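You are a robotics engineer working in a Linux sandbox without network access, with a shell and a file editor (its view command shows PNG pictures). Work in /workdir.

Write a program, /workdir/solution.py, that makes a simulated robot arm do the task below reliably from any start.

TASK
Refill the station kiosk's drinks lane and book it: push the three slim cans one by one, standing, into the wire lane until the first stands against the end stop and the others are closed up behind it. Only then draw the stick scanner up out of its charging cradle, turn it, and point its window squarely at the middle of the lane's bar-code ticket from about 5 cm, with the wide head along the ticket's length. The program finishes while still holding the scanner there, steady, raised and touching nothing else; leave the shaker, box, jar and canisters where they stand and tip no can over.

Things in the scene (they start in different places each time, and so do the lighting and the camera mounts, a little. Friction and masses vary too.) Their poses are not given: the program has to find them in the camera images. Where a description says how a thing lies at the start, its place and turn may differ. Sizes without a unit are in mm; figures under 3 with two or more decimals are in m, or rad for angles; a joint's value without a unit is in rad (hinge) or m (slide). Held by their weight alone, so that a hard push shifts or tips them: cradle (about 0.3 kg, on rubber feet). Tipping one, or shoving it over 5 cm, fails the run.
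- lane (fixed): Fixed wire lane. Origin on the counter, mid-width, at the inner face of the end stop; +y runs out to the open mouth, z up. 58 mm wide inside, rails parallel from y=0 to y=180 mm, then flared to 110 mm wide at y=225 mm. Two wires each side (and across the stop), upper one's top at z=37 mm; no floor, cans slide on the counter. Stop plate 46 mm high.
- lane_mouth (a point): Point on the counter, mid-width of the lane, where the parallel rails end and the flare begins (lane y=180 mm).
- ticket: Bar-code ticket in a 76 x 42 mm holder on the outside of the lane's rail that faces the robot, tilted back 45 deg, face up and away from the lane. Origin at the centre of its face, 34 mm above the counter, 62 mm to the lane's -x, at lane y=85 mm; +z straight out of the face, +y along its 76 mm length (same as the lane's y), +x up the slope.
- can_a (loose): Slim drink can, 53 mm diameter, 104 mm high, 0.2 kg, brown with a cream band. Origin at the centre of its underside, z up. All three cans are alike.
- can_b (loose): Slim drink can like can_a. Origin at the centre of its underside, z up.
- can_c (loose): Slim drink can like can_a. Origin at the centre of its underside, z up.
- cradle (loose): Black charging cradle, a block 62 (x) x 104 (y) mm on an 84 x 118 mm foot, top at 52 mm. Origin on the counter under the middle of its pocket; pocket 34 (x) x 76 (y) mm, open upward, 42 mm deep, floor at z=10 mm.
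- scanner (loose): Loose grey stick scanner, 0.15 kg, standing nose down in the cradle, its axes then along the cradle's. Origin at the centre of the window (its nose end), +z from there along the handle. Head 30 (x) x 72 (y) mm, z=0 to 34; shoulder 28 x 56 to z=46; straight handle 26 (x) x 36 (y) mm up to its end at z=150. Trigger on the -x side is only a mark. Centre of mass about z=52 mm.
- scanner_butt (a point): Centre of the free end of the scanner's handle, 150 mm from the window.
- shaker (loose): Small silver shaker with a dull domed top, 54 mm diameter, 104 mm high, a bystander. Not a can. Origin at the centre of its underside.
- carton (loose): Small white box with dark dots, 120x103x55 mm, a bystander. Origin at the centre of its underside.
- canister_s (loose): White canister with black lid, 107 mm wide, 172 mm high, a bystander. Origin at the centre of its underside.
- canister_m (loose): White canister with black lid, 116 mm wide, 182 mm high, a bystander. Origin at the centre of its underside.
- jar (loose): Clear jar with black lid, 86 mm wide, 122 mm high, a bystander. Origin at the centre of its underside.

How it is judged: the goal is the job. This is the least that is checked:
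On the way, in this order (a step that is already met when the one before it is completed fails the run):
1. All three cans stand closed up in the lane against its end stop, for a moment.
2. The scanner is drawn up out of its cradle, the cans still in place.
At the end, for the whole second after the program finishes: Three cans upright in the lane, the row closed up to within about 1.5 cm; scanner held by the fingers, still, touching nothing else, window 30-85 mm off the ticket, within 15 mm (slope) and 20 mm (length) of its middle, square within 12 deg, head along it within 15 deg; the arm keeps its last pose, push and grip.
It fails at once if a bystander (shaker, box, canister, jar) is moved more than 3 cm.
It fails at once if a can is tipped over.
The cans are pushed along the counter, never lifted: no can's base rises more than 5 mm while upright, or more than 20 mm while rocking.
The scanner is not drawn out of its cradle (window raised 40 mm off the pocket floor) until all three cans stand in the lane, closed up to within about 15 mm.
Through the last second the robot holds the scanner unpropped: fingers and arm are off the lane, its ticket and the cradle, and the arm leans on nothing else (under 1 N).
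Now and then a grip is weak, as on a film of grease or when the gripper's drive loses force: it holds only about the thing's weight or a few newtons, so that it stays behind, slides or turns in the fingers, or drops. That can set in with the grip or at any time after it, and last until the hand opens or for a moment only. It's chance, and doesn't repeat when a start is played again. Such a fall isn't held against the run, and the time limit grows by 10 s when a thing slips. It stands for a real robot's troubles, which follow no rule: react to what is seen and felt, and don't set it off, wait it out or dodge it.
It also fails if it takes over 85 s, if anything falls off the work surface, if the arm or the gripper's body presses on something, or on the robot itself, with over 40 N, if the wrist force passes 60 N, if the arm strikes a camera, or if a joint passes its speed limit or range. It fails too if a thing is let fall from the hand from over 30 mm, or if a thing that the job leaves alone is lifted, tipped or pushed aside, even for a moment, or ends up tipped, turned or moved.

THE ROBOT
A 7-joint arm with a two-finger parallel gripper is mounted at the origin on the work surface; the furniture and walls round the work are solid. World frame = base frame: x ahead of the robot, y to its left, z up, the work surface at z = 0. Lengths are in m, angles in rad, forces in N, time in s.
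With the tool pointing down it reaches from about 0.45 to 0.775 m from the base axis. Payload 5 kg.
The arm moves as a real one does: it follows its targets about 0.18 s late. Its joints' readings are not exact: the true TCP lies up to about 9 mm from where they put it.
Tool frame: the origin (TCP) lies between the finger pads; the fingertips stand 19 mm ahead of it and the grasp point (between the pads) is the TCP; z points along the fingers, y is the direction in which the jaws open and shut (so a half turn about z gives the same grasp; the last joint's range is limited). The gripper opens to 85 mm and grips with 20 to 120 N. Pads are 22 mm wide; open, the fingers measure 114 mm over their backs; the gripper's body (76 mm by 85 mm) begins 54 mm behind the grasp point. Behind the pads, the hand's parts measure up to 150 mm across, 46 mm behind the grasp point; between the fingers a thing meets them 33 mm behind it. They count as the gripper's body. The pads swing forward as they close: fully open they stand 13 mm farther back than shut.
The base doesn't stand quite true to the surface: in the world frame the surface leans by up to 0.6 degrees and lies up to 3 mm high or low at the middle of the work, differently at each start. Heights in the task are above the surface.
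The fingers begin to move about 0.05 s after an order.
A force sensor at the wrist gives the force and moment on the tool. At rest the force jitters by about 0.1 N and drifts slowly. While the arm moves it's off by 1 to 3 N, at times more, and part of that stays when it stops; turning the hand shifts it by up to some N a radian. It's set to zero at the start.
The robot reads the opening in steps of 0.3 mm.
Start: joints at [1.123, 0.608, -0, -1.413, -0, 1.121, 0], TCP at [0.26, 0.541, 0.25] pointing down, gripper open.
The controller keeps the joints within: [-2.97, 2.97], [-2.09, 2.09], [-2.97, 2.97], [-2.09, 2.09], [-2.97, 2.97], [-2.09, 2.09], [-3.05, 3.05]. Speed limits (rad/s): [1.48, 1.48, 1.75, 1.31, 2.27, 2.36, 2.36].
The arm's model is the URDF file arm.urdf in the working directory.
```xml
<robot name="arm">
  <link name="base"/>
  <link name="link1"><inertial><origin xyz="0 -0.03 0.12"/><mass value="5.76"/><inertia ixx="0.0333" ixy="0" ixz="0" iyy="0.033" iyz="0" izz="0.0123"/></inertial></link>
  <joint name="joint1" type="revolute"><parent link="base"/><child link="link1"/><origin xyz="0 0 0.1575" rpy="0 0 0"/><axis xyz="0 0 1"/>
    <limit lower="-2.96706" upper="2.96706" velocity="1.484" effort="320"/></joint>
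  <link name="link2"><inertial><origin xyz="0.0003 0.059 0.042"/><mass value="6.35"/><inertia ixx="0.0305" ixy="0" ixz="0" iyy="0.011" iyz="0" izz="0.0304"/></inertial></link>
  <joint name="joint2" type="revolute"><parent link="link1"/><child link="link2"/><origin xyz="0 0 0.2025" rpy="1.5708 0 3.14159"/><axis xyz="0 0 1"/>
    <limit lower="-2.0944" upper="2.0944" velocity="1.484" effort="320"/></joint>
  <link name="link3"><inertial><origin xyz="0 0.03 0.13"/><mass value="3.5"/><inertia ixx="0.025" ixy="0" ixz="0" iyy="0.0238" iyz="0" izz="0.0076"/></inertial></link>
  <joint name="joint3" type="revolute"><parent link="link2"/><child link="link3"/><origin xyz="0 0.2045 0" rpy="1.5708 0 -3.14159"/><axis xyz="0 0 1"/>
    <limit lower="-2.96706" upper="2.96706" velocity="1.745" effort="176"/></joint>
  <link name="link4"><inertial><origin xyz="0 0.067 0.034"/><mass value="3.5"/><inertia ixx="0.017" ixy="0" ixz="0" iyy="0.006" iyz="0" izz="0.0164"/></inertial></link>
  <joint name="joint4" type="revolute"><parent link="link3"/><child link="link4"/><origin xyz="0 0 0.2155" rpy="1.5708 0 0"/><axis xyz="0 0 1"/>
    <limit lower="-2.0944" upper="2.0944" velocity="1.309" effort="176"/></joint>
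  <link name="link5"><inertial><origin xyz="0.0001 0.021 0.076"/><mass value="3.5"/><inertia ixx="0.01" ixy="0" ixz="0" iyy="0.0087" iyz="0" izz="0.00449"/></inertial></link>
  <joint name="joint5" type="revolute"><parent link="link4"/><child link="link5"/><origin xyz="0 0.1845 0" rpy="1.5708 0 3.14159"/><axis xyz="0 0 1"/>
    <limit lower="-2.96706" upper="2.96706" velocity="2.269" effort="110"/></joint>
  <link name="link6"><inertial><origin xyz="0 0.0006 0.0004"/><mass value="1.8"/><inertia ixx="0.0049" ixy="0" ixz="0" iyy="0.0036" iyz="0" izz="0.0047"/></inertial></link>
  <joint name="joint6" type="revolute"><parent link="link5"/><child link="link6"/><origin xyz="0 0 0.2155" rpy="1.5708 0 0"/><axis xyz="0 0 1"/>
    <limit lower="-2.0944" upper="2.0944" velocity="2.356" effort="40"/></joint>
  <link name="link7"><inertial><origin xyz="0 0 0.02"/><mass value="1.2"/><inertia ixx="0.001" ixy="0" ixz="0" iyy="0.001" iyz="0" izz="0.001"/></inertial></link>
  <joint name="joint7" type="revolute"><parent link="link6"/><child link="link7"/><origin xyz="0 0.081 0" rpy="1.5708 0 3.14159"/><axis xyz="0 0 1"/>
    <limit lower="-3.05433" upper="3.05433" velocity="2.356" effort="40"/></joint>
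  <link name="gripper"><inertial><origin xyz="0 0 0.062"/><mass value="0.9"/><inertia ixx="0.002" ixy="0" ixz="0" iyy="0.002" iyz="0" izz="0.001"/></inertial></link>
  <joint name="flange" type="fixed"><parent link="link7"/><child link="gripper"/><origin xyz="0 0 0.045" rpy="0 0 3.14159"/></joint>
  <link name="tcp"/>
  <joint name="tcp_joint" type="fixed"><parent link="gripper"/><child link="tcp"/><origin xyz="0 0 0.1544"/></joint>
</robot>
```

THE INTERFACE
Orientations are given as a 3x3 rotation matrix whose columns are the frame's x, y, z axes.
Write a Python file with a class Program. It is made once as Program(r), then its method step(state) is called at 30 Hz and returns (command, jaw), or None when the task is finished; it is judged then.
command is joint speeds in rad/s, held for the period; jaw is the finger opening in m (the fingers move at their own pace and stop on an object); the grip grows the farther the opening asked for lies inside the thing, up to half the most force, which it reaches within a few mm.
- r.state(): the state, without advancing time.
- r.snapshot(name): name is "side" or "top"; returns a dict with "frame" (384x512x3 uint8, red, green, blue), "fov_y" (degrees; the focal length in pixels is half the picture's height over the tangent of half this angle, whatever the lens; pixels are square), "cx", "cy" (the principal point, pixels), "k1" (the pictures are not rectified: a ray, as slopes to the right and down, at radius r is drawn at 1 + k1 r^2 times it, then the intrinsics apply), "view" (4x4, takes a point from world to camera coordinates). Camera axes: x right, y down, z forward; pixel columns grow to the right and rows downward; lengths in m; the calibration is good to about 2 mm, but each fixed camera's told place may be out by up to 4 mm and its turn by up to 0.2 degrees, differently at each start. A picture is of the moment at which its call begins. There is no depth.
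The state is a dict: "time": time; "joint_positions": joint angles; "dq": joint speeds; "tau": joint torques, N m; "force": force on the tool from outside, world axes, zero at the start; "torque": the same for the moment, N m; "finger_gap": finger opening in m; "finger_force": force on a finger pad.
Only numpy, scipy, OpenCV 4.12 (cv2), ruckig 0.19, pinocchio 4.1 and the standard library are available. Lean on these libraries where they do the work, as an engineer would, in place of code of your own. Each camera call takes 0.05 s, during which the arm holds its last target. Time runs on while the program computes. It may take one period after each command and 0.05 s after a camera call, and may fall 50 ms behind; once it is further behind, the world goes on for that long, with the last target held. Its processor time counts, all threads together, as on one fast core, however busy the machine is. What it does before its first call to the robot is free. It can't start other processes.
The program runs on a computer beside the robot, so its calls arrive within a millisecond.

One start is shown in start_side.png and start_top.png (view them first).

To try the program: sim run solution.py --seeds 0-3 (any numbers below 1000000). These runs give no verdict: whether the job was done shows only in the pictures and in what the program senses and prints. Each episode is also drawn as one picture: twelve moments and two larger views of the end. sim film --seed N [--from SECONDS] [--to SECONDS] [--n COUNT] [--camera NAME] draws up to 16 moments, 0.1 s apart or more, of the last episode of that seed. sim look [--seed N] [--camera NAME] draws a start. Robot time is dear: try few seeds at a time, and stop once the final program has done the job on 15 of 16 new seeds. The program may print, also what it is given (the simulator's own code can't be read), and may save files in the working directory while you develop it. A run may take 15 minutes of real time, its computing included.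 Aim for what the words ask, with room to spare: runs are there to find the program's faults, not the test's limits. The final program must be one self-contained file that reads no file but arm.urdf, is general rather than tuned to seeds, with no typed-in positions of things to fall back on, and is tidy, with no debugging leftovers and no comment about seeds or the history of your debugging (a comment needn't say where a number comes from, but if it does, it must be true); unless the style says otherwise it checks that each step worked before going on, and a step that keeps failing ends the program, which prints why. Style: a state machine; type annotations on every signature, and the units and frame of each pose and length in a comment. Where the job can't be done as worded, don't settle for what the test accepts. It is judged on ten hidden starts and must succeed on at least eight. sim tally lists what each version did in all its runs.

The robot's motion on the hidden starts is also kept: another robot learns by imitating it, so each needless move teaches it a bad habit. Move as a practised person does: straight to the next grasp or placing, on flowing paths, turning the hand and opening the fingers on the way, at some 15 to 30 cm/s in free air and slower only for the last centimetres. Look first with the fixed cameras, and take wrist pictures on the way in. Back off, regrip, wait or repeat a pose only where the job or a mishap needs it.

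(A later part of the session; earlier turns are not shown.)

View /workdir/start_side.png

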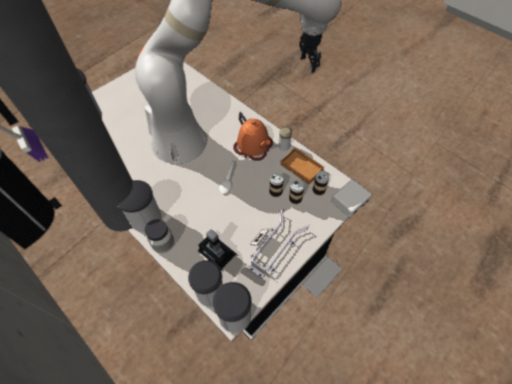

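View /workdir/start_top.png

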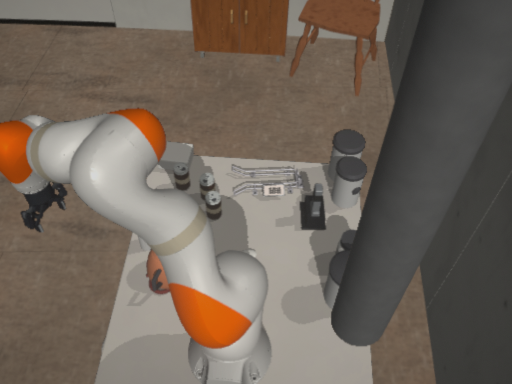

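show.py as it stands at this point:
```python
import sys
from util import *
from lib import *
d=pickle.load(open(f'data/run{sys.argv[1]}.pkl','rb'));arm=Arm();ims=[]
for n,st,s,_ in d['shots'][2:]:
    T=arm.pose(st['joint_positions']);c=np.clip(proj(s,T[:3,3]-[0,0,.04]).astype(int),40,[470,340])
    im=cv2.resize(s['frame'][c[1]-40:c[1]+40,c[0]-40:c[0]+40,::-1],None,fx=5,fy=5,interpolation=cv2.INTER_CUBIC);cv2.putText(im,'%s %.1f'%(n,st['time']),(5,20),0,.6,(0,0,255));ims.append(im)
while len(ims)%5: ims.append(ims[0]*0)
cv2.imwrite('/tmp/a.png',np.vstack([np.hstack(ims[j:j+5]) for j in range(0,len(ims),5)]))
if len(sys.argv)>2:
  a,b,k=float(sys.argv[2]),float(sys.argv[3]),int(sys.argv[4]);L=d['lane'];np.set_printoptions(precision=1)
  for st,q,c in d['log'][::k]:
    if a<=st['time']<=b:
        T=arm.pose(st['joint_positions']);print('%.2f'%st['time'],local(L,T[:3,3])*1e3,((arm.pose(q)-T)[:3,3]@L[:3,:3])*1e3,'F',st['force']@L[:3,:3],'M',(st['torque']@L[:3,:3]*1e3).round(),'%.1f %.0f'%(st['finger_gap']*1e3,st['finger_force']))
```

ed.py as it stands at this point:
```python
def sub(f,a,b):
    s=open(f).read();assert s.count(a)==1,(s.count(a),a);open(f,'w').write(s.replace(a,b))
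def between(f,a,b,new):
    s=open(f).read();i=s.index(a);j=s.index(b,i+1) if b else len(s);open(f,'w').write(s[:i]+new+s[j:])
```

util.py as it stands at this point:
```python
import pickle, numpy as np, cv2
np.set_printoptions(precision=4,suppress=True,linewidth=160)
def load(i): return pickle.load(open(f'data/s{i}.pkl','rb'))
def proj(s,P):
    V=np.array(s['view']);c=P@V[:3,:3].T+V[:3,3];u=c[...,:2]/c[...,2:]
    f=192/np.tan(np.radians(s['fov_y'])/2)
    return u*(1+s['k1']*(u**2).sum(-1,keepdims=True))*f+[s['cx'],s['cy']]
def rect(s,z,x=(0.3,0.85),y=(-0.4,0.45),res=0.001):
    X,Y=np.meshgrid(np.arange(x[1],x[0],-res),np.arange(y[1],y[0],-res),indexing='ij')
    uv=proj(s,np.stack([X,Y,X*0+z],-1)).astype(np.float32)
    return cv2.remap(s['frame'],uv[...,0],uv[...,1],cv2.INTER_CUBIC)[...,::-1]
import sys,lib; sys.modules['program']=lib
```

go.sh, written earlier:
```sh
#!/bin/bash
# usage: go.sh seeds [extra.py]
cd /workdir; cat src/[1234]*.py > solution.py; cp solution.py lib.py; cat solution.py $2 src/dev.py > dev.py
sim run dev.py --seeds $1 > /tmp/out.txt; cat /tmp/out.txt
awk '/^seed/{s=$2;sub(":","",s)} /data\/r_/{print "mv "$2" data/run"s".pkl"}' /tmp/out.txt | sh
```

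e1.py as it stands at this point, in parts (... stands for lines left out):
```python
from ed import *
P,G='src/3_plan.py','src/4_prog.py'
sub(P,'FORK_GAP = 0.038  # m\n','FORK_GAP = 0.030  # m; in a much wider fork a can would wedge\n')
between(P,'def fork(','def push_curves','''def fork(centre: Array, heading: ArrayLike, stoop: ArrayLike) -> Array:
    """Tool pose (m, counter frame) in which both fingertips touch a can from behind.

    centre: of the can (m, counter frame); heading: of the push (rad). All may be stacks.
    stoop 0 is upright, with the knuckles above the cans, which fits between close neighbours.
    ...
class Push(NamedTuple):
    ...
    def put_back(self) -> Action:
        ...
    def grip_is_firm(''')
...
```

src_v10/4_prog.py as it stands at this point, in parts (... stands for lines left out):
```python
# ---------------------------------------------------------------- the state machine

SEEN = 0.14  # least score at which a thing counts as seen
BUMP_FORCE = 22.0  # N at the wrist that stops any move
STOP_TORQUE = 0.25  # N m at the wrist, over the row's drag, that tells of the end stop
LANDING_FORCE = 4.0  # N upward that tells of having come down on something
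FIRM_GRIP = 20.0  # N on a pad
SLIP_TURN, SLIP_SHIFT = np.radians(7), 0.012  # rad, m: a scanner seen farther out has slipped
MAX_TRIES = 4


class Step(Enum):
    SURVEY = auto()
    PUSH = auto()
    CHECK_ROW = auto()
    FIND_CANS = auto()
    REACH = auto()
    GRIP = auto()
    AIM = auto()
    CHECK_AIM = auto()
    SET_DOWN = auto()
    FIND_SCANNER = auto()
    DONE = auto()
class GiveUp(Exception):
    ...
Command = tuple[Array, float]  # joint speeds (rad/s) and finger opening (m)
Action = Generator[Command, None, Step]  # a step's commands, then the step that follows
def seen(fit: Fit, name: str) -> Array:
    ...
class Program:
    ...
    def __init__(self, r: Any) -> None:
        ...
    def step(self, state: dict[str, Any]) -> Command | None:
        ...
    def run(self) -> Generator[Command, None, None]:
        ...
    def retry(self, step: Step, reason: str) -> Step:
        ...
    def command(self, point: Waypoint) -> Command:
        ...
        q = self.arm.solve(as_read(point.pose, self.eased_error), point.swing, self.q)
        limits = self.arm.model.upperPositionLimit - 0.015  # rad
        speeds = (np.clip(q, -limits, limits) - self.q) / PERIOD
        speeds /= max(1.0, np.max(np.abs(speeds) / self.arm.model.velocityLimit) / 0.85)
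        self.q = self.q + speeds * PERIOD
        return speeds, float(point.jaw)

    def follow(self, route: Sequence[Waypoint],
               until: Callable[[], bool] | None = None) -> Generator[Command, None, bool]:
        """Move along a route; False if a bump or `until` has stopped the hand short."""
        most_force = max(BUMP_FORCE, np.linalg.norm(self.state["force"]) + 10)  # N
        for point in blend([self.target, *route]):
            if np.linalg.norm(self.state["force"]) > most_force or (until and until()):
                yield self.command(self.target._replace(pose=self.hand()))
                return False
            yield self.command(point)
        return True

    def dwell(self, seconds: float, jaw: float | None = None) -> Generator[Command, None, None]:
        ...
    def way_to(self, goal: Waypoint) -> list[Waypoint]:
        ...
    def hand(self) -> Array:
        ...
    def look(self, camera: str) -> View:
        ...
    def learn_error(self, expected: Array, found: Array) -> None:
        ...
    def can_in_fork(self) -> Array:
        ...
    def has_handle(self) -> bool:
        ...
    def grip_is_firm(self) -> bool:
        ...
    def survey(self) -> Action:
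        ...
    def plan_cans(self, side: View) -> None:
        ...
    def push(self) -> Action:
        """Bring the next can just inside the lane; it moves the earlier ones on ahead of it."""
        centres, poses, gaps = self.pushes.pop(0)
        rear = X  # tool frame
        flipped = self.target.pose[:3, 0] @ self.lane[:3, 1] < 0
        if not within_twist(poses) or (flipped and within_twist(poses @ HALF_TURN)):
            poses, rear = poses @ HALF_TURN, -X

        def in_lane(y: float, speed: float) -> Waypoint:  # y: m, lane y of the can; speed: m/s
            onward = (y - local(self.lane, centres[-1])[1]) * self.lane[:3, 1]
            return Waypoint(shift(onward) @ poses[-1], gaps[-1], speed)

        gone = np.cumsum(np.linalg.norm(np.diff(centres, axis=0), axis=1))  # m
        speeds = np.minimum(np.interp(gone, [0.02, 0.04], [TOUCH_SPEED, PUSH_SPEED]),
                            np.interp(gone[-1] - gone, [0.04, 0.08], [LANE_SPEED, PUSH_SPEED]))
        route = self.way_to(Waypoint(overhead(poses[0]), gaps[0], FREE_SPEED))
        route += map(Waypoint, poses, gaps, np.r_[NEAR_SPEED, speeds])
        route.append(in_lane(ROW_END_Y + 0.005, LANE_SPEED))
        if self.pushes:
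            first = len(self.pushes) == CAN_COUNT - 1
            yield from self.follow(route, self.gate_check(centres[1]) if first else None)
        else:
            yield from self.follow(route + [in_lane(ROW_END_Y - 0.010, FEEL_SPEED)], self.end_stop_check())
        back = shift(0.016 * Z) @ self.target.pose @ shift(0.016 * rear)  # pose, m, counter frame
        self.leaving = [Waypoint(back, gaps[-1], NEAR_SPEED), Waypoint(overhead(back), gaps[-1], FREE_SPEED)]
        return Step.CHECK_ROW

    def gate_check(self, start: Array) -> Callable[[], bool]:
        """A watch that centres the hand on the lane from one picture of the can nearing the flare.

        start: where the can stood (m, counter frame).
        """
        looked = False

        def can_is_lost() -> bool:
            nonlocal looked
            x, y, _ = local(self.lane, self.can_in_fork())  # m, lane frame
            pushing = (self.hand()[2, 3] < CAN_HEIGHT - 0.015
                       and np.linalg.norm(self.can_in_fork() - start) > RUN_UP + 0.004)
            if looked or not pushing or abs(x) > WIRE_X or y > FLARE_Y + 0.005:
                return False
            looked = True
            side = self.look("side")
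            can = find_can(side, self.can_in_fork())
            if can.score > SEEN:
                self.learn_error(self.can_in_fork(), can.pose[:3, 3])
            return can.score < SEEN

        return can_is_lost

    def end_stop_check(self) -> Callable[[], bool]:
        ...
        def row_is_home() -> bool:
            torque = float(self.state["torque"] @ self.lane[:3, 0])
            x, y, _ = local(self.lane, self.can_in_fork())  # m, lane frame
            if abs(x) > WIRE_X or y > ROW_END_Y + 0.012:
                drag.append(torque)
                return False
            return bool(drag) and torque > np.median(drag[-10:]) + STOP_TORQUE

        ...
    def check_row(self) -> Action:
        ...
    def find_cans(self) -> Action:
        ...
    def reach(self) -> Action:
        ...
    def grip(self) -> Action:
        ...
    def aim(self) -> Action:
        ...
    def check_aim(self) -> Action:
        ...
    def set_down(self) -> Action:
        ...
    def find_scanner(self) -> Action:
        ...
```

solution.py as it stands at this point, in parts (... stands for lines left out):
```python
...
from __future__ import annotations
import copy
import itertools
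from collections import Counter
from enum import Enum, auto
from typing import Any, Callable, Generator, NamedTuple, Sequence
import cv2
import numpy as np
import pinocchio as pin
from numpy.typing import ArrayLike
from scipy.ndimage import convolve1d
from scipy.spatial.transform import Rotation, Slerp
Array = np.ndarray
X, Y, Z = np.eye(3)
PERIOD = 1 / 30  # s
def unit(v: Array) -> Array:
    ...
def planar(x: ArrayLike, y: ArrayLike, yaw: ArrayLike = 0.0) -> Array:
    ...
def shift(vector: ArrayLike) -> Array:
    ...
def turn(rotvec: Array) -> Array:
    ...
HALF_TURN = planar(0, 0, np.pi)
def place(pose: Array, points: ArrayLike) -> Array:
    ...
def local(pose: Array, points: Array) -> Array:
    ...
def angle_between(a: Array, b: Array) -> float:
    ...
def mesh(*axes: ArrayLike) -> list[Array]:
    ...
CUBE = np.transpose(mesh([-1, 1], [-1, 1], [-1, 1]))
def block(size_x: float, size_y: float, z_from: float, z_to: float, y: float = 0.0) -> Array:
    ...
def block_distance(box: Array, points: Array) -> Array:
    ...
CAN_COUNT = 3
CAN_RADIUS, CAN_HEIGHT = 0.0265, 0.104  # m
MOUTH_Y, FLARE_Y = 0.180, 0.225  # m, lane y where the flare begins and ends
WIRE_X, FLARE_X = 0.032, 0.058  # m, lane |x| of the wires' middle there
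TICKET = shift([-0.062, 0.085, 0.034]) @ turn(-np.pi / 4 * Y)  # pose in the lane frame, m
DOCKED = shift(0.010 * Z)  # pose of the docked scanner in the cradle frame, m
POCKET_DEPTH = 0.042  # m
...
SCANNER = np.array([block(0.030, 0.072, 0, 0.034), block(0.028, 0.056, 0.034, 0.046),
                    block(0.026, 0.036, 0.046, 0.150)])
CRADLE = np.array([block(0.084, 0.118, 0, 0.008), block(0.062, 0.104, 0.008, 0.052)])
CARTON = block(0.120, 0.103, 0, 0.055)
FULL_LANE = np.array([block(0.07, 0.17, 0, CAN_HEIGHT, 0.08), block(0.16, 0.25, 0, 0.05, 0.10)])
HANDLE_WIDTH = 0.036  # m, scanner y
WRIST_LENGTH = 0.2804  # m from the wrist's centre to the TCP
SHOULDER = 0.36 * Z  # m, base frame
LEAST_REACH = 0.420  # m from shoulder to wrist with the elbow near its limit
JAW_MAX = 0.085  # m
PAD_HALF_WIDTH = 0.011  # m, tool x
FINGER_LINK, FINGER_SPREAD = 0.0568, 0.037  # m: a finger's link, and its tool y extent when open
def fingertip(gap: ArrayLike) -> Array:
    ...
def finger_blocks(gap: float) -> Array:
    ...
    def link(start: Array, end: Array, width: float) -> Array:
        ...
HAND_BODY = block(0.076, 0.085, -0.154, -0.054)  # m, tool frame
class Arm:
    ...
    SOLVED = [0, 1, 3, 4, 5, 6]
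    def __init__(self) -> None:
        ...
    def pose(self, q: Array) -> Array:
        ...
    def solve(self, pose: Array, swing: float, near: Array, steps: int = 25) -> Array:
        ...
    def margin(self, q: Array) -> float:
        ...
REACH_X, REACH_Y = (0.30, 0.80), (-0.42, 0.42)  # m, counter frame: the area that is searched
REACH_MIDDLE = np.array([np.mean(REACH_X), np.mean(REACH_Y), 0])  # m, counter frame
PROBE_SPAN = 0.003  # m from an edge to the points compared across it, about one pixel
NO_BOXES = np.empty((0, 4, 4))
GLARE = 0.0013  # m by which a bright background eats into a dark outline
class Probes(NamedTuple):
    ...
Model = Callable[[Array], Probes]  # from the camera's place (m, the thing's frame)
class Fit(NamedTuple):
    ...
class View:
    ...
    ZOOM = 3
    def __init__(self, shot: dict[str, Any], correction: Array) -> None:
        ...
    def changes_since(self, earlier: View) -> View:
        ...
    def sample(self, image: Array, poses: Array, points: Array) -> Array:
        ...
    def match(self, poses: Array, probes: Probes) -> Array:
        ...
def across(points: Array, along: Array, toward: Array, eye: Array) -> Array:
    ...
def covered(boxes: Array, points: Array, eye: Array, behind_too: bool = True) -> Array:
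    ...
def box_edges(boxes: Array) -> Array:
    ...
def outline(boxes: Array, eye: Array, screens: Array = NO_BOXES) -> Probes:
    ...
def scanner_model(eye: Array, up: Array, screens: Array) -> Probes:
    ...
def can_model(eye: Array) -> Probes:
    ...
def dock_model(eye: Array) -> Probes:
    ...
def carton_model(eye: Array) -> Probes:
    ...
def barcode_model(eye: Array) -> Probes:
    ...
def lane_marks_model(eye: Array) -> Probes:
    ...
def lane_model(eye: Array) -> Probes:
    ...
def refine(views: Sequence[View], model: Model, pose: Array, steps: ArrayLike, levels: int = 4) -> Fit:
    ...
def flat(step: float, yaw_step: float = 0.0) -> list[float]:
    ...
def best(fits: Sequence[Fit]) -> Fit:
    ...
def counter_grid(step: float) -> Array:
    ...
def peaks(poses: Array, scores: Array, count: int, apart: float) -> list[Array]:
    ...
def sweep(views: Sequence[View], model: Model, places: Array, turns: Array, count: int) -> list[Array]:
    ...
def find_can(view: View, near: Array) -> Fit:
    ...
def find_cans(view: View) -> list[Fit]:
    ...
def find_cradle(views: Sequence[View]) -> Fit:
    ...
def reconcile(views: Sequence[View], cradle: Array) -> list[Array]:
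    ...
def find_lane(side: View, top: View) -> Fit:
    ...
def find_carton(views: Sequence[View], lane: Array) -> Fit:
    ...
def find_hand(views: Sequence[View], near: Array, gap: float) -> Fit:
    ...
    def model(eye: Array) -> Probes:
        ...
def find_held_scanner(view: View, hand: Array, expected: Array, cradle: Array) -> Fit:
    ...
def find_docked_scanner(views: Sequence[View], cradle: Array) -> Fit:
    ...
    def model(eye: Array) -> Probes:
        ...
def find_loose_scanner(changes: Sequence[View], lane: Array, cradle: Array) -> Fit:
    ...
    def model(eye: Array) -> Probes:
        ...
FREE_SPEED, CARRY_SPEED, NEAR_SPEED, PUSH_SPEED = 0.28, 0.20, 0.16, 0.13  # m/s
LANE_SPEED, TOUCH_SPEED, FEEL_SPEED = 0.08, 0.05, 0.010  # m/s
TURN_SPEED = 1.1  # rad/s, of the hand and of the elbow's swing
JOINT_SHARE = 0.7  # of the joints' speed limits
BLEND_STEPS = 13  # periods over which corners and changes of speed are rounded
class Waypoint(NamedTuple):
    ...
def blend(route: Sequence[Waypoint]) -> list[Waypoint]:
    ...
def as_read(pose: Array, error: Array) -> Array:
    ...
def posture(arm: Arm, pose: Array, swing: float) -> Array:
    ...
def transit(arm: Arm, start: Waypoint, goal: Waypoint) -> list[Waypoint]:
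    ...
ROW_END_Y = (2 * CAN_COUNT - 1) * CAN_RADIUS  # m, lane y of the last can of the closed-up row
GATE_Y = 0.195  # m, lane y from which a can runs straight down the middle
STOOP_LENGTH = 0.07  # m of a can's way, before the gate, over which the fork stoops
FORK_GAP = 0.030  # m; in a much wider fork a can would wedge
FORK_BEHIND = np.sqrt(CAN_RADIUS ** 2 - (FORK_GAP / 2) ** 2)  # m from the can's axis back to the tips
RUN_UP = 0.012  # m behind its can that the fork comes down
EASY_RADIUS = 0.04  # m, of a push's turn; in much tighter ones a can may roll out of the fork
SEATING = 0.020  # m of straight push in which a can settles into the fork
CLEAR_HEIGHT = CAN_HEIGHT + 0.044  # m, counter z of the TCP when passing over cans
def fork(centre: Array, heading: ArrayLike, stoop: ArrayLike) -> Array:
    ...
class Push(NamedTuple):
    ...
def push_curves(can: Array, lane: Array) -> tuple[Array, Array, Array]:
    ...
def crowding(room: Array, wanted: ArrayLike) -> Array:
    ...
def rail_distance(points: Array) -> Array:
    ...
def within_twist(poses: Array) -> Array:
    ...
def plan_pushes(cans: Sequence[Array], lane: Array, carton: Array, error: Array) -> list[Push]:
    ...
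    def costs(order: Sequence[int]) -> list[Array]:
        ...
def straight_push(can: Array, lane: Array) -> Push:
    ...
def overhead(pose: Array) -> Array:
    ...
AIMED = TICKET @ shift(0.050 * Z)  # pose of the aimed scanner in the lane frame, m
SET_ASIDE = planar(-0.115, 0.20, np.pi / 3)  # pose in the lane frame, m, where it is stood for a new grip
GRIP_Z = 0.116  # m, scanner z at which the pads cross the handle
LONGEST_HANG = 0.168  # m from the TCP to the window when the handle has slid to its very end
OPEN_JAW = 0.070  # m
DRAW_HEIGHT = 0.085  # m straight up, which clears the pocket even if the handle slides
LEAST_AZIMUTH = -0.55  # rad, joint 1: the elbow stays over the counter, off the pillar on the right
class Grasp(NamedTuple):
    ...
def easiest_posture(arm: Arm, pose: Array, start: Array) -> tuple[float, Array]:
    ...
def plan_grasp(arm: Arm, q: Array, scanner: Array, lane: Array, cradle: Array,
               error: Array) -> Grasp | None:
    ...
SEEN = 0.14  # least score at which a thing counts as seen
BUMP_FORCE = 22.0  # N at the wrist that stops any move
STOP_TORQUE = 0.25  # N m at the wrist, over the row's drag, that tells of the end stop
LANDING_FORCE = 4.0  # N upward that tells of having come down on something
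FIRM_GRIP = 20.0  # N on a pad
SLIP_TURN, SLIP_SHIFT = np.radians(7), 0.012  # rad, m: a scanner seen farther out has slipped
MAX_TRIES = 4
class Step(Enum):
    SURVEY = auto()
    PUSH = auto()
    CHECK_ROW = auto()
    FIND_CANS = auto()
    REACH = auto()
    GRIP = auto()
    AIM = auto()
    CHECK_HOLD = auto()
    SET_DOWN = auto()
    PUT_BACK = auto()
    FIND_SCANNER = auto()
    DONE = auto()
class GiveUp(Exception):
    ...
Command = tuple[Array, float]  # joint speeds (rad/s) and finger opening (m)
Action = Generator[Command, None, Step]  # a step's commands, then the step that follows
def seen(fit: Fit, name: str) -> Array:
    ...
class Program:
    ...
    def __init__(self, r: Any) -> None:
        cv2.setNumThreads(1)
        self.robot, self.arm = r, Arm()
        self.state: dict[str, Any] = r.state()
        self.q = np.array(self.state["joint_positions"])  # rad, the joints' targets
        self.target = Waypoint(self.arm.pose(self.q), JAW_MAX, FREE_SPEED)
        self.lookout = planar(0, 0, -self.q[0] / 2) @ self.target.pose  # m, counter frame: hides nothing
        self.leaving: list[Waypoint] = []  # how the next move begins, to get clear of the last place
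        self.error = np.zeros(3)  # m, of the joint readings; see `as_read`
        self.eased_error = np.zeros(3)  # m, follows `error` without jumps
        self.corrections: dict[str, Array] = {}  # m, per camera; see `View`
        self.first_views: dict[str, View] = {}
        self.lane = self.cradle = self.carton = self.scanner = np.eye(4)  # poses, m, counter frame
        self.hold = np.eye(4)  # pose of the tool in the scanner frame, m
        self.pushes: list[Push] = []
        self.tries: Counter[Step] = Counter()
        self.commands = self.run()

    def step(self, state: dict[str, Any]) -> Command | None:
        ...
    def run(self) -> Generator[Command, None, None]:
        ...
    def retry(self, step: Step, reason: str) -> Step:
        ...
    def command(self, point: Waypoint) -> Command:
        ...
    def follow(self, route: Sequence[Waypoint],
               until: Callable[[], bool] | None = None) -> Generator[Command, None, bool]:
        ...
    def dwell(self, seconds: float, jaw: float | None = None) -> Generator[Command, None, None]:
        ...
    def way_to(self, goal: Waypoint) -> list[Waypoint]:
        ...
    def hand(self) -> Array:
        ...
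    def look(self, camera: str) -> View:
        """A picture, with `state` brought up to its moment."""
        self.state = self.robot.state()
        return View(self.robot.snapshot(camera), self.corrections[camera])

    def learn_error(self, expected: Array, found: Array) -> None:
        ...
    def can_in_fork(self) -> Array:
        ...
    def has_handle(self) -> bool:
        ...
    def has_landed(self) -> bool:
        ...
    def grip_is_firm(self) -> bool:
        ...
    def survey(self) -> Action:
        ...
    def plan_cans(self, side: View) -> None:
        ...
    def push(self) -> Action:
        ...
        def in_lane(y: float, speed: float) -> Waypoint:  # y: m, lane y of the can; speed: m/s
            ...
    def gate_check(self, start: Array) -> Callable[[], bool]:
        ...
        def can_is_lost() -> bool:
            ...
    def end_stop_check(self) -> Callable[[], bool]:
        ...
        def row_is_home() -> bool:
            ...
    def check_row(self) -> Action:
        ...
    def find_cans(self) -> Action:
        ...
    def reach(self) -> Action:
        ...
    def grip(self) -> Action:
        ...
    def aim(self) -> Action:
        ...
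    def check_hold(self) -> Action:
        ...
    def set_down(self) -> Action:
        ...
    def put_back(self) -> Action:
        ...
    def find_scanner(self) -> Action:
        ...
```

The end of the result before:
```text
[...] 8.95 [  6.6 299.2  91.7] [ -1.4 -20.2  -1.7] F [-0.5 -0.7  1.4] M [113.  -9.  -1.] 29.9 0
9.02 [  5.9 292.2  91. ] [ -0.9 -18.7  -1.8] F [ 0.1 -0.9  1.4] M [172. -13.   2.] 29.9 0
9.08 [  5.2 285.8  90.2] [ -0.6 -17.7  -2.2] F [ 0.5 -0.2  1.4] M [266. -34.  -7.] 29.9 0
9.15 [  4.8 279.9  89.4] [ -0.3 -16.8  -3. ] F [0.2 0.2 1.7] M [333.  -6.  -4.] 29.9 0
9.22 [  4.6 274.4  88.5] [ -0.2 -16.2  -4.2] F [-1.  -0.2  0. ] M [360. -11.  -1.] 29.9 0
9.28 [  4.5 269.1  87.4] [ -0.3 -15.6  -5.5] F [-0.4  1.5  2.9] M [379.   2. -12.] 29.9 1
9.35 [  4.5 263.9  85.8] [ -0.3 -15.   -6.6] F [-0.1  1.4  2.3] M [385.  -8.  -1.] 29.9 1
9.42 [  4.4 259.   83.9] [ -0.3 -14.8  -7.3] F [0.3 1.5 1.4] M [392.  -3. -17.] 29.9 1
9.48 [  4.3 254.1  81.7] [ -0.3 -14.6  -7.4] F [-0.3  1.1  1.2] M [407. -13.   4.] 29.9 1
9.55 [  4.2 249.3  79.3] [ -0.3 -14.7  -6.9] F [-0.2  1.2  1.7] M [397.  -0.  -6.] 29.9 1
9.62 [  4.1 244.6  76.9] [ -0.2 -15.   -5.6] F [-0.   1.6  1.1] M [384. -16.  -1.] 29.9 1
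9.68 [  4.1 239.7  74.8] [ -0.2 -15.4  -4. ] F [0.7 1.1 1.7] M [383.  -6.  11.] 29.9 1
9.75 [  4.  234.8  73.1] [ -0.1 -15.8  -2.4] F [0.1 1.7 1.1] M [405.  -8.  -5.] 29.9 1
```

```bash
cd /workdir && python show.py 15 5.6 6.9 1; echo; python show.py 15 17.4 19.2 2; echo; python show.py 102 17 17.5 1; python show.py 15
```

View /tmp/a.png

```text
5.66 [ -4.3 256.2  80.8] [  4.  -10.8  -4.8] F [ 0.4  0.2 -0.4] M [321. -18.  17.] 29.9 0
5.69 [ -3.5 254.4  80.1] [  3.9 -11.4  -5.4] F [0.2 0.2 0.2] M [360. -12.   2.] 29.9 0
5.72 [ -2.9 252.8  79.5] [  3.7 -12.1  -6. ] F [-0.2  0.6  0.4] M [408. -20.  -3.] 29.9 0
5.76 [ -2.2 251.1  78.7] [  3.5 -12.7  -6.6] F [-0.3  0.4  0.7] M [391.  -8.  -3.] 29.9 0
5.79 [ -1.5 249.2  77.8] [  3.3 -13.2  -6.9] F [0.1 1.1 1. ] M [398. -34.   8.] 29.9 0
5.83 [ -0.9 247.3  76.8] [  3.  -13.6  -7.1] F [-0.4 -0.3  0.8] M [388. -46.   4.] 29.9 0
5.86 [ -0.4 245.2  75.7] [  2.7 -13.9  -7.1] F [-0.3  0.1 -0.1] M [384. -49.  28.] 29.9 0
5.89 [  0.2 243.1  74.6] [  2.4 -14.1  -6.8] F [0.2 0.6 0.8] M [399. -37.   6.] 29.9 0
5.92 [  0.7 240.9  73.4] [  2.1 -14.4  -6.4] F [ 0.3 -0.3  0.1] M [411. -28.  -9.] 29.9 0
5.96 [  1.2 238.6  72.3] [  1.7 -14.7  -5.8] F [0.2 0.9 0.1] M [355.  11.  12.] 29.9 0
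5.99 [  1.5 236.2  71.1] [  1.4 -14.9  -5. ] F [-0.5  1.5  0.3] M [372. -26.  -1.] 29.9 0
6.03 [  1.9 234.   70.1] [  1.1 -15.3  -4.2] F [-0.4  1.5  1. ] M [399. -30.  -2.] 29.9 0
6.06 [  2.2 231.6  69.2] [  0.8 -15.5  -3.4] F [-0.2  0.8  1.1] M [379. -18.   6.] 29.9 0
6.09 [  2.4 229.1  68.4] [  0.6 -15.7  -2.6] F [-0.2  1.2  0.3] M [373. -30.   7.] 29.9 0
6.12 [  2.5 226.6  67.7] [  0.4 -15.9  -2. ] F [-0.5  0.9  0.9] M [374. -21.   2.] 29.9 0
6.16 [  2.8 224.1  67.2] [  0.2 -16.1  -1.5] F [2.1 3.1 4.3] M [ 760. -560.  207.] 29.9 2
6.19 [  3.1 221.8  66.9] [ -0.1 -16.5  -1.2] F [5.7 6.6 8.6] M [ 1047. -1292.   471.] 29.9 4
6.22 [  3.5 219.4  66.8] [ -0.6 -16.8  -1.1] F [ 8.1  7.5 10.4] M [ 1120. -1714.   643.] 29.9 5
6.26 [  3.8 216.9  66.8] [ -0.9 -16.9  -1.1] F [ 8.7  6.9 11. ] M [  941. -1753.   626.] 29.9 5
6.29 [  3.8 214.3  66.6] [ -0.9 -17.   -0.9] F [2.3 1.6 4.5] M [ 471. -474.  154.] 29.9 1
6.33 [  3.3 211.3  66.3] [ -0.5 -16.7  -0.6] F [-0.7  0.2  0.7] M [295.   3.   3.] 29.9 0
6.36 [  3.1 208.5  66. ] [ -0.2 -16.5  -0.3] F [-0.3  0.6  0.2] M [399.  -2.  15.] 29.9 0
6.39 [  3.  205.7  65.9] [ -0.2 -16.5  -0.2] F [ 0.8 -0.3  0.9] M [ 402. -170.   50.] 29.9 1
6.42 [  3.  203.   65.9] [ -0.2 -16.4  -0.2] F [ 0.7 -0.1  1.7] M [ 383. -124.   25.] 29.9 0
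6.46 [  3.  200.4  65.8] [ -0.2 -16.5  -0.1] F [0.8 0.  0.8] M [ 393. -142.   28.] 29.9 0
6.49 [  3.  197.7  65.8] [ -0.2 -16.4  -0.1] F [0.5 0.  0.4] M [ 399. -116.   43.] 29.9 0
6.53 [  3.  195.   65.8] [ -0.3 -16.2  -0.1] F [0.8 0.8 0.7] M [ 403. -128.   40.] 29.9 0
6.56 [  3.  192.4  65.8] [ -0.3 -15.9  -0.1] F [-0.4  1.2  1.1] M [ 395. -118.   21.] 29.9 0
6.59 [  2.9 189.7  65.7] [ -0.2 -15.3  -0. ] F [0.1 0.6 1.4] M [ 398. -122.   45.] 29.9 0
6.62 [  2.9 187.1  65.8] [ -0.2 -14.3  -0.1] F [0.3 0.4 0.9] M [ 394. -123.   41.] 29.9 0
6.66 [  2.9 184.5  65.8] [ -0.2 -13.   -0.1] F [0.4 0.1 1. ] M [ 391. -106.   12.] 29.9 0
6.69 [  2.9 182.   65.8] [ -0.2 -11.5  -0. ] F [ 0.2 -0.1  1. ] M [ 367. -117.   45.] 29.9 0
6.72 [  2.8 179.7  65.7] [-0.2 -9.8 -0. ] F [ 0.1 -0.2  1.1] M [ 384. -105.   38.] 29.9 0
6.76 [  2.8 177.6  65.8] [-0.2 -8.1 -0.1] F [-0.4 -0.1  0.6] M [ 354. -105.   22.] 29.9 0
6.79 [  2.8 175.8  65.8] [-0.2 -6.4 -0.1] F [-0.2  0.   0.2] M [ 350. -109.   32.] 29.9 0
6.83 [  2.8 174.3  65.8] [-0.2 -4.9 -0.1] F [0.2 0.4 0.7] M [ 349. -103.   38.] 29.9 0
6.86 [  2.8 172.9  65.7] [-0.1 -3.6 -0. ] F [-0.2 -0.   0.6] M [ 371. -106.   44.] 29.9 0
6.89 [  2.7 172.   65.7] [-0.1 -2.6 -0. ] F [0.1 0.1 1. ] M [ 349. -110.   28.] 29.9 0

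17.43 [ -3.  241.2  73.9] [  5.1 -13.6  -6.6] F [-1.3  0.3  0.4] M [357.  19.  -6.] 29.9 0
17.49 [ -1.1 237.   71.6] [  3.8 -14.3  -5.3] F [ 0.2 -0.4 -0.3] M [390.   3.  -6.] 29.9 0
17.56 [  0.5 232.5  69.5] [  2.5 -15.   -3.7] F [ 0.1 -0.2  0. ] M [389. -10.   7.] 29.9 0
17.62 [  1.6 227.7  67.9] [  1.4 -15.6  -2.2] F [0.1 0.4 1.1] M [377.  -9. -20.] 29.9 0
17.69 [  2.4 222.9  67. ] [  0.5 -16.1  -1.3] F [3.4 5.6 6.1] M [ 886. -896.  326.] 29.9 3
17.76 [  3.5 218.3  66.8] [ -0.6 -16.9  -1.1] F [ 9.4  8.9 11.1] M [ 1370. -2003.   758.] 29.9 6
17.82 [  3.9 213.2  66.7] [ -1.  -17.1  -1. ] F [6.4 5.3 8.3] M [  952. -1353.   502.] 29.9 4
17.89 [  3.3 207.5  66.2] [ -0.5 -16.7  -0.5] F [0.7 1.7 2.9] M [ 485. -325.  142.] 29.9 1
17.96 [  3.2 202.   66. ] [ -0.5 -16.6  -0.3] F [1.9 2.7 5.4] M [ 602. -509.  173.] 29.9 2
18.02 [  3.2 196.7  66. ] [ -0.5 -16.6  -0.3] F [1.9 2.9 5. ] M [ 589. -499.  185.] 29.9 2
18.09 [  3.2 191.4  65.9] [ -0.5 -16.   -0.2] F [1.5 2.9 4.1] M [ 587. -485.  173.] 29.9 2
18.16 [  3.2 186.1  65.9] [ -0.5 -14.3  -0.2] F [1.5 2.  3.3] M [ 576. -448.  176.] 29.9 2
18.23 [  3.1 181.   65.9] [ -0.5 -11.7  -0.2] F [2.1 1.5 3.1] M [ 568. -426.  155.] 29.9 2
18.29 [  3.  176.7  65.9] [-0.4 -8.6 -0.2] F [1.4 2.3 3. ] M [ 548. -399.  158.] 29.9 2
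18.36 [  3.  173.3  65.9] [-0.4 -5.9 -0.2] F [2.  1.6 3.5] M [ 559. -399.  172.] 29.9 2
18.43 [  3.  170.9  65.9] [-0.4 -4.3 -0.2] F [2.1 1.4 3. ] M [ 584. -391.  161.] 29.9 2
18.49 [  2.9 169.2  65.9] [-0.3 -3.3 -0.2] F [1.6 2.1 3.4] M [ 578. -416.  142.] 29.9 2
18.56 [  2.9 168.1  65.9] [-0.3 -2.7 -0.2] F [1.4 2.4 3.2] M [ 578. -406.  159.] 29.9 2
18.62 [  2.9 167.2  65.9] [-0.3 -2.5 -0.2] F [1.5 2.6 3.3] M [ 586. -390.  167.] 29.9 2
18.69 [  2.9 166.4  65.9] [-0.3 -2.4 -0.2] F [1.7 2.2 3.5] M [ 590. -412.  154.] 29.9 2
18.76 [  2.9 165.7  65.9] [-0.3 -2.4 -0.2] F [1.6 2.3 3.5] M [ 599. -409.  158.] 29.9 2
18.82 [  2.8 165.   65.9] [-0.3 -2.4 -0.2] F [1.5 3.3 3.7] M [ 768. -433.  171.] 29.9 2
18.89 [  2.9 164.5  65.9] [-0.   0.3 -0. ] F [1.4 6.5 4.9] M [1215. -480.  225.] 29.9 3
18.96 [  3.  164.4  65.9] [-0.1  0.4 -0. ] F [1.4 5.7 4.7] M [1250. -396.  199.] 29.9 3
19.07 [  3.1 164.8  66. ] [-0.1  0.2  0. ] F [0.9 3.2 3.2] M [ 800. -282.  109.] 29.9 2
19.14 [  3.1 164.9  66. ] [-0.1  1.2  0.9] F [0.7 2.8 2.6] M [ 711. -261.  102.] 29.9 2

17.00 [  4.1 170.4  70.8] [-0.1 -2.2 -0.1] F [0.  2.5 2.5] M [579.  15.  -0.] 29.9 1
17.03 [  4.1 170.1  70.8] [-0.1 -2.2 -0.1] F [0.1 2.6 2.1] M [597.  -3.  -8.] 29.9 1
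17.07 [  4.1 169.8  70.8] [-0.1 -2.2 -0.1] F [0.1 2.7 2.8] M [593. -11. -13.] 29.9 1
17.10 [  4.1 169.4  70.8] [-0.1 -2.3 -0.1] F [0.1 2.6 2.6] M [595.   4.  -5.] 29.9 1
17.13 [  4.1 169.1  70.8] [-0.1 -2.3 -0.1] F [0.2 2.3 2.7] M [601.   2.  -5.] 29.9 1
17.17 [  4.1 168.8  70.8] [-0.1 -2.3 -0.1] F [0.2 2.4 2.8] M [618.  20. -12.] 29.9 1
17.20 [  4.1 168.5  70.8] [-0.1 -2.3 -0.1] F [0.1 3.4 3.1] M [777.  16.  -5.] 29.9 2
17.23 [  4.1 168.2  70.8] [ 0. -0.  0.] F [-0.1  5.5  3.8] M [1049.   59.  -11.] 29.9 3
17.27 [  4.2 168.   70.8] [-0.   0.2  0. ] F [-0.4  7.   4.3] M [1379.   88.  -45.] 29.9 3
17.30 [  4.2 167.9  70.8] [-0.1  0.3 -0. ] F [-0.4  8.2  4.8] M [1607.  116.  -58.] 29.9 4
17.33 [  4.2 167.9  70.9] [-0.1  0.3 -0.1] F [-0.5  7.2  4.4] M [1453.  137.  -69.] 29.9 3
17.37 [  4.2 168.1  70.9] [-0.1  0.1 -0.1] F [-0.6  6.3  3.9] M [1235.  136.  -54.] 29.9 3
17.45 [  4.2 168.2  70.9] [-0.1  0.1  0. ] F [-0.6  4.7  2.9] M [946. 128. -61.] 29.9 2
17.48 [  4.2 168.3  70.9] [-0.1  0.4  0.3] F [-0.5  4.1  3. ] M [870. 130. -49.] 29.9 2
```

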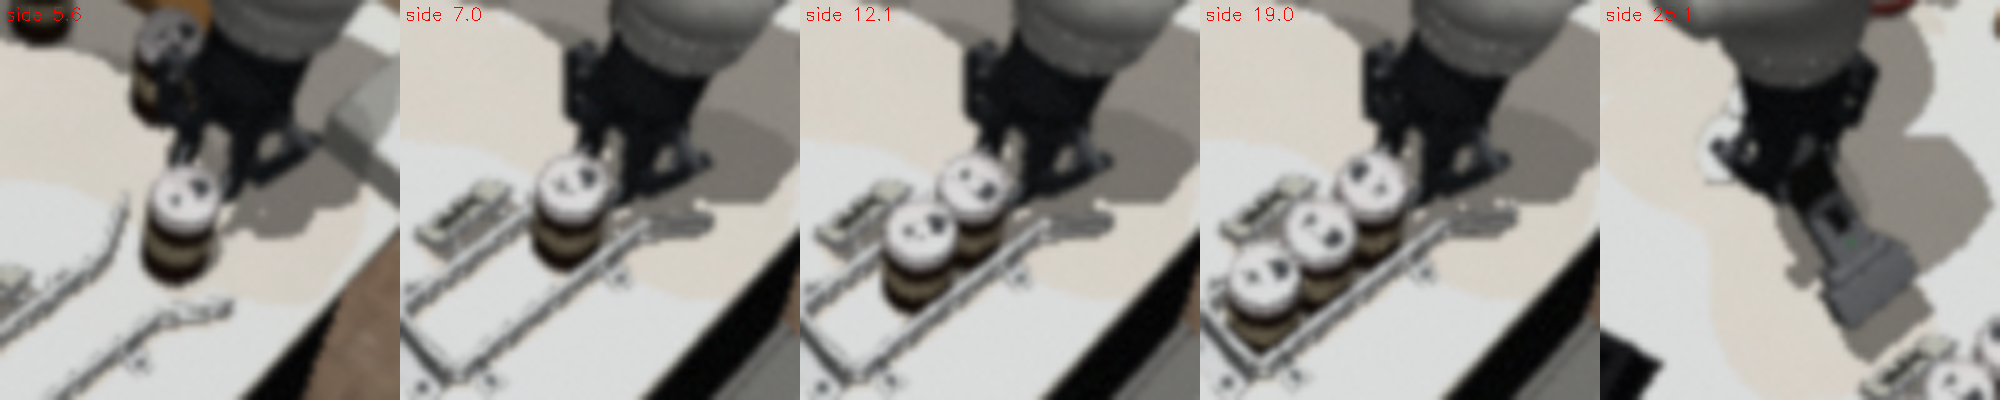

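```bash
cd /workdir && cat > e2.py <<'EOF'
from ed import *
G='src/4_prog.py'
sub(G,'''    def follow(self, route: Sequence[Waypoint],
               until: Callable[[], bool] | None = None) -> Generator[Command, None, bool]:
        """Move along a route; False if a bump or `until` has stopped the hand short."""
''','''    def follow(self, route: Sequence[Waypoint], until: Callable[[], bool] | None = None,
               steer: Callable[[], None] | None = None) -> Generator[Command, None, bool]:
        """Move along a route, calling `steer` each period; False if a bump or `until` stops it short."""
''')
sub(G,'''                return False
            yield self.command(point)
''','''                return False
            if steer:
                steer()
            yield self.command(point)
''')
sub(G,'''            first = len(self.pushes) == CAN_COUNT - 1
            yield from self.follow(route, self.gate_check(centres[1]) if first else None)
        else:
            yield from self.follow(route + [in_lane(ROW_END_Y - 0.010, FEEL_SPEED)], self.end_stop_check())
''','''            watch = self.gate_check(centres[1]) if len(self.pushes) == CAN_COUNT - 1 else None
        else:
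            route.append(in_lane(ROW_END_Y - 0.010, FEEL_SPEED))
            watch = self.end_stop_check()
        yield from self.follow(route, watch, self.ease_off_rails)
''')
sub(G,'''    def gate_check(''','''    def ease_off_rails(self) -> None:
        """Move the hand over, a little each period, while its can rubs on one of the rails."""
        x, y, _ = local(self.lane, self.can_in_fork())  # m, lane frame
        between_rails = abs(x) < WIRE_X and y < GATE_Y and self.hand()[2, 3] < 0.75 * CAN_HEIGHT
        torque = self.state["torque"] @ self.lane[:3, 1]  # N m about the lane's y axis
        if between_rails and abs(torque) > CONTACT_TORQUE:
            self.learn_error(self.lane[:3, 3], place(self.lane, 0.0004 * np.sign(torque) * X))

    def gate_check(''')
sub(G,"STOP_TORQUE = 0.25  # N m at the wrist, over the row's drag, that tells of the end stop","CONTACT_TORQUE = 0.25  # N m at the wrist, over the cans' drag, that tells of a rail or the end stop")
sub(G,"+ STOP_TORQUE","+ CONTACT_TORQUE")
EOF
python e2.py; bash go.sh 15
cat > src/fault2.py <<'EOF'


_Q = Program
MODES = {2905845: 'blipmid', 3308260: 'blipdraw', 3471253: 'weakdraw', 3042851: 'weakdraw'}
class Program(_Q):
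    t0 = None; over = False; mode = ""
    def survey(s):
        yield from super().survey()
        s.mode = MODES[int(abs(s.robot.shots[0][2]['view'][0][3]) * 1e7)]; print(s.mode); s.error = s.error + [.003, 0, 0]
        return Step.REACH
    def step(s, st):
        t = st['time'] - s.t0 if s.t0 else -1
        global WEAK
        a, b = dict(blipmid=(1.5, 1.65), blipdraw=(.2, .35), weakdraw=(.15, 99)).get(s.mode, (0, 0))
        if t > a: WEAK += np.clip((st['finger_force'] - 3) * 2e-5, -2e-4, 2e-4)
        if s.mode.startswith('blip') and a < t < b: st = dict(st, finger_force=3.)
        c = super().step(st)
        if c is None or s.over: return c
        if s.t0 is None and c[1] == 0 and st['finger_force'] > 20: s.t0 = st['time']
        if s.t0 and c[1] > .05: s.over = True; return c
        if a < t < b and s.mode == 'weakdraw': return c[0], WEAK
        return c
WEAK = .0356
EOF
bash go.sh 1,2,4 src/fault2.py
```

```text
seed 15: ran (26.52 s, 0.71 s of it while the program computed)
  peaks (forces smoothed over 0.04 s; joint_speed as a share of its limit): {'wrist_N': 13.14, 'joint_speed': 0.65}
  printed:
    error [ 1.5 -5.5 -0.7]
    can 0.58 [-0.4  0. ]; error [ 1.9 -5.6 -0.7]
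    error [ 2.3 -5.6 -0.7]
    error [ 2.7 -5.7 -0.7]
    error [ 3.  -5.8 -0.7]
    error [ 3.4 -5.9 -0.7]
    error [ 3.8 -6.  -0.7]
    can 0.51 [-1.5  0. ]; error [ 4.2 -6.1 -0.7]
    error [ 4.6 -6.2 -0.7]
    error [ 5.  -6.2 -0.7]
    error [ 5.4 -6.3 -0.7]
    error [ 5.8 -6.4 -0.7]
    error [ 6.2 -6.5 -0.7]
    error [ 6.6 -6.6 -0.7]
    error [ 7.  -6.6 -0.7]
    error [ 7.4 -6.7 -0.7]
    error [ 7.7 -6.8 -0.7]
    error [ 8.1 -6.8 -0.7]
    can 0.45 [0.8 0.4]; can 0.37 [0.  2.3]; held 0.59 [4. 0. 0.] 0 deg
    Done: the lane is full and the scanner is aimed at its ticket.
    knocks ['6.2s 15N', '11.3s 7N']
    25.1 data/r_3342496.pkl
seed 15 drawn, picture: /workdir/pics/film_76_15.png
1 run
seed 1: ran (10.37 s, 0.68 s of it while the program computed)
  peaks (forces smoothed over 0.04 s; joint_speed as a share of its limit): {'wrist_N': 2.75, 'joint_speed': 0.28}
  printed:
    error [-0.5 -4.8  3.5]
    blipmid
    6.9 s: the grip gave way; going to CHECK_HOLD.
    held 0.63 [-4. -0.  4.] 0 deg
    held 0.48 [-4.  2.  4.] 0 deg
    Done: the lane is full and the scanner is aimed at its ticket.
    knocks []
    9.0 data/r_2905845.pkl
seed 2: ran (11.28 s, 0.72 s of it while the program computed)
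  peaks (forces smoothed over 0.04 s; joint_speed as a share of its limit): {'wrist_N': 5.72, 'joint_speed': 0.24}
  printed:
    error [ 2.5 -0.5 -0.3]
    weakdraw
    5.2 s: the grip gave way; going to CHECK_HOLD.
    held 0.30 [-8.5 -2.  -3.5] 4 deg
    5.5 s: the scanner has slipped in the fingers; going to SET_DOWN.
    held 0.55 [12.1  4.   2.3] 4 deg
    Done: the lane is full and the scanner is aimed at its ticket.
    knocks []
    9.9 data/r_3471253.pkl
seed 4: ran (11.8 s, 0.7 s of it while the program computed)
  peaks (forces smoothed over 0.04 s; joint_speed as a share of its limit): {'wrist_N': 5.51, 'joint_speed': 0.27}
  printed:
    error [ 7.8 -5.7  1.5]
    weakdraw
    5.5 s: the grip gave way; going to CHECK_HOLD.
    held 0.35 [-4.  4.  0.] 0 deg
    5.8 s: the scanner has slipped in the fingers; going to SET_DOWN.
    held 0.57 [ 4. -4.  0.] 0 deg
    Done: the lane is full and the scanner is aimed at its ticket.
    knocks ['7.2s 10N']
    10.4 data/r_3042851.pkl
seed 1 drawn, picture: /workdir/pics/film_79_1.png
seed 2 drawn, picture: /workdir/pics/film_79_2.png
seed 4 drawn, picture: /workdir/pics/film_79_4.png
3 run
```

```bash
cd /workdir && sed -n '/^def find_held_scanner/,/^def find_loose/p;/^def refine/,/^def [a-z_]*(/p' src/2_vision.py; cat > ov.py <<'EOF'
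import sys
from util import *
from lib import *
np.set_printoptions(precision=2,suppress=True)
arm=Arm();ims=[]
for k in sys.argv[1:]:
    d=pickle.load(open(f'data/run{k}.pkl','rb'));n,st,s,v=d['shots'][-1]
    V=View(s,d['corrections']['side']);H=as_read(arm.pose(st['joint_positions']),-v['error']);E=H@np.linalg.inv(v['hold'])
    f=find_held_scanner(V,H,E,v['cradle']);eye=np.linalg.inv(s['view'])[:3,3]
    print(k,local(E,f.pose[:3,3])*1e3,'ray in scanner frame',unit(local(E,eye)))
    c=proj(s,E[:3,3]+[0,0,.02]).astype(int);row=[]
    for T,col in((E,(0,0,255)),(f.pose,(0,200,0))):
        im=cv2.resize(s['frame'][c[1]-30:c[1]+30,c[0]-30:c[0]+30,::-1],None,fx=7,fy=7,interpolation=cv2.INTER_CUBIC)
        for b in SCANNER: cv2.polylines(im,[cv2.convexHull(((V.project(place(T@b,CUBE))-c+30.5)*7).astype(np.int32))],True,col,1)
        row.append(im)
    ims.append(np.vstack(row))
cv2.imwrite('/tmp/a.png',np.hstack(ims))
EOF
grep -n "    def " src/2_vision.py; python ov.py 2 4 15 102
```

```text
def refine(views: Sequence[View], model: Model, pose: Array, steps: ArrayLike, levels: int = 4) -> Fit:
    """Best match within about four steps of a pose (m, counter frame), on ever finer grids.

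    steps: along x, y, z (m) and about x, y, z (rad) of the thing's frame; zero keeps it as it is.
    """
    probes = [model(local(pose, view.eye)) for view in views]
    grid = np.transpose(mesh(*[step * np.array([0, -1, 1, -2, 2]) if step else [0.0] for step in steps]))
    for level in range(levels):
        trials = pose @ shift(grid[:, :3] / 2 ** level) @ turn(grid[:, 3:] / 2 ** level)
        scores = np.mean([view.match(trials, p) for view, p in zip(views, probes)], axis=0)
        pose = trials[scores.argmax()]
    return Fit(pose, float(scores.max()))


def flat(step: float, yaw_step: float = 0.0) -> list[float]:
def find_held_scanner(view: View, hand: Array, expected: Array, cradle: Array) -> Fit:
    """The gripped scanner, which may have slid between the pads or turned toward hanging.

    hand, expected, cradle: poses of the tool, an unmoved scanner and the cradle (m, counter frame).
    """
    screens = np.vstack([hand @ finger_blocks(HANDLE_WIDTH), [hand @ HAND_BODY], cradle @ CRADLE])
    in_hand = np.linalg.inv(hand) @ expected  # pose, m, tool frame
    hanging = np.arctan2(np.cross(expected[:3, 2], Z) @ hand[:3, 1], expected[2, 2])  # rad, about tool y
    angle, *play, slide = mesh(np.radians([-4, -2, 0, 2, 4]), [-0.004, 0, 0.004], np.arange(-2, 3) * 0.002,
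                               np.arange(-0.046, 0.009, 0.002))  # rad; m along the scanner's x, y and z
    moved = turn(np.outer(angle, Y)) @ in_hand @ shift(np.transpose([*play, slide]))
    fits = []
    for coarse in np.linspace(0, hanging, int(abs(hanging) / 0.16) + 2):
        pivot = hand @ turn(coarse * Y)
        middle = pivot @ in_hand
        probes = scanner_model(local(middle, view.eye), middle[2, :3], np.linalg.inv(middle) @ screens)
        evidence = min(1.0, np.sqrt(probes.points.shape[1] / 60))  # a few probes match by chance
        doubt = np.minimum(0.6 * np.abs(coarse + angle) + 3 * np.abs(slide), 0.1)  # slips are rare
        scores = evidence * view.match(pivot @ moved, probes) - doubt
        fits.append(Fit(pivot @ moved[scores.argmax()], float(scores.max())))
    return best(fits)


def find_docked_scanner(views: Sequence[View], cradle: Array) -> Fit:
    """The handle rising from the cradle (pose: m, counter frame)."""
    def model(eye: Array) -> Probes:
        return scanner_model(eye, Z, np.linalg.inv(DOCKED) @ CRADLE)

    return refine(views, model, cradle @ DOCKED, flat(0.001))


def find_loose_scanner(changes: Sequence[View], lane: Array, cradle: Array) -> Fit:
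28:    def __init__(self, shot: dict[str, Any], correction: Array) -> None:
41:    def changes_since(self, earlier: View) -> View:
47:    def sample(self, image: Array, poses: Array, points: Array) -> Array:
56:    def match(self, poses: Array, probes: Probes) -> Array:
300:    def model(eye: Array) -> Probes:
330:    def model(eye: Array) -> Probes:
341:    def model(eye: Array) -> Probes:
2 [12.13  4.    2.35] ray in scanner frame [ 0.89 -0.25  0.39]
Traceback (most recent call last):
  File "/workdir/ov.py", line 14, in <module>
    for b in SCANNER: cv2.polylines(im,[cv2.convexHull(((V.project(place(T@b,CUBE))-c+30.5)*7).astype(np.int32))],True,col,1)
                                                         ^^^^^^^^^
AttributeError: 'View' object has no attribute 'project'
```

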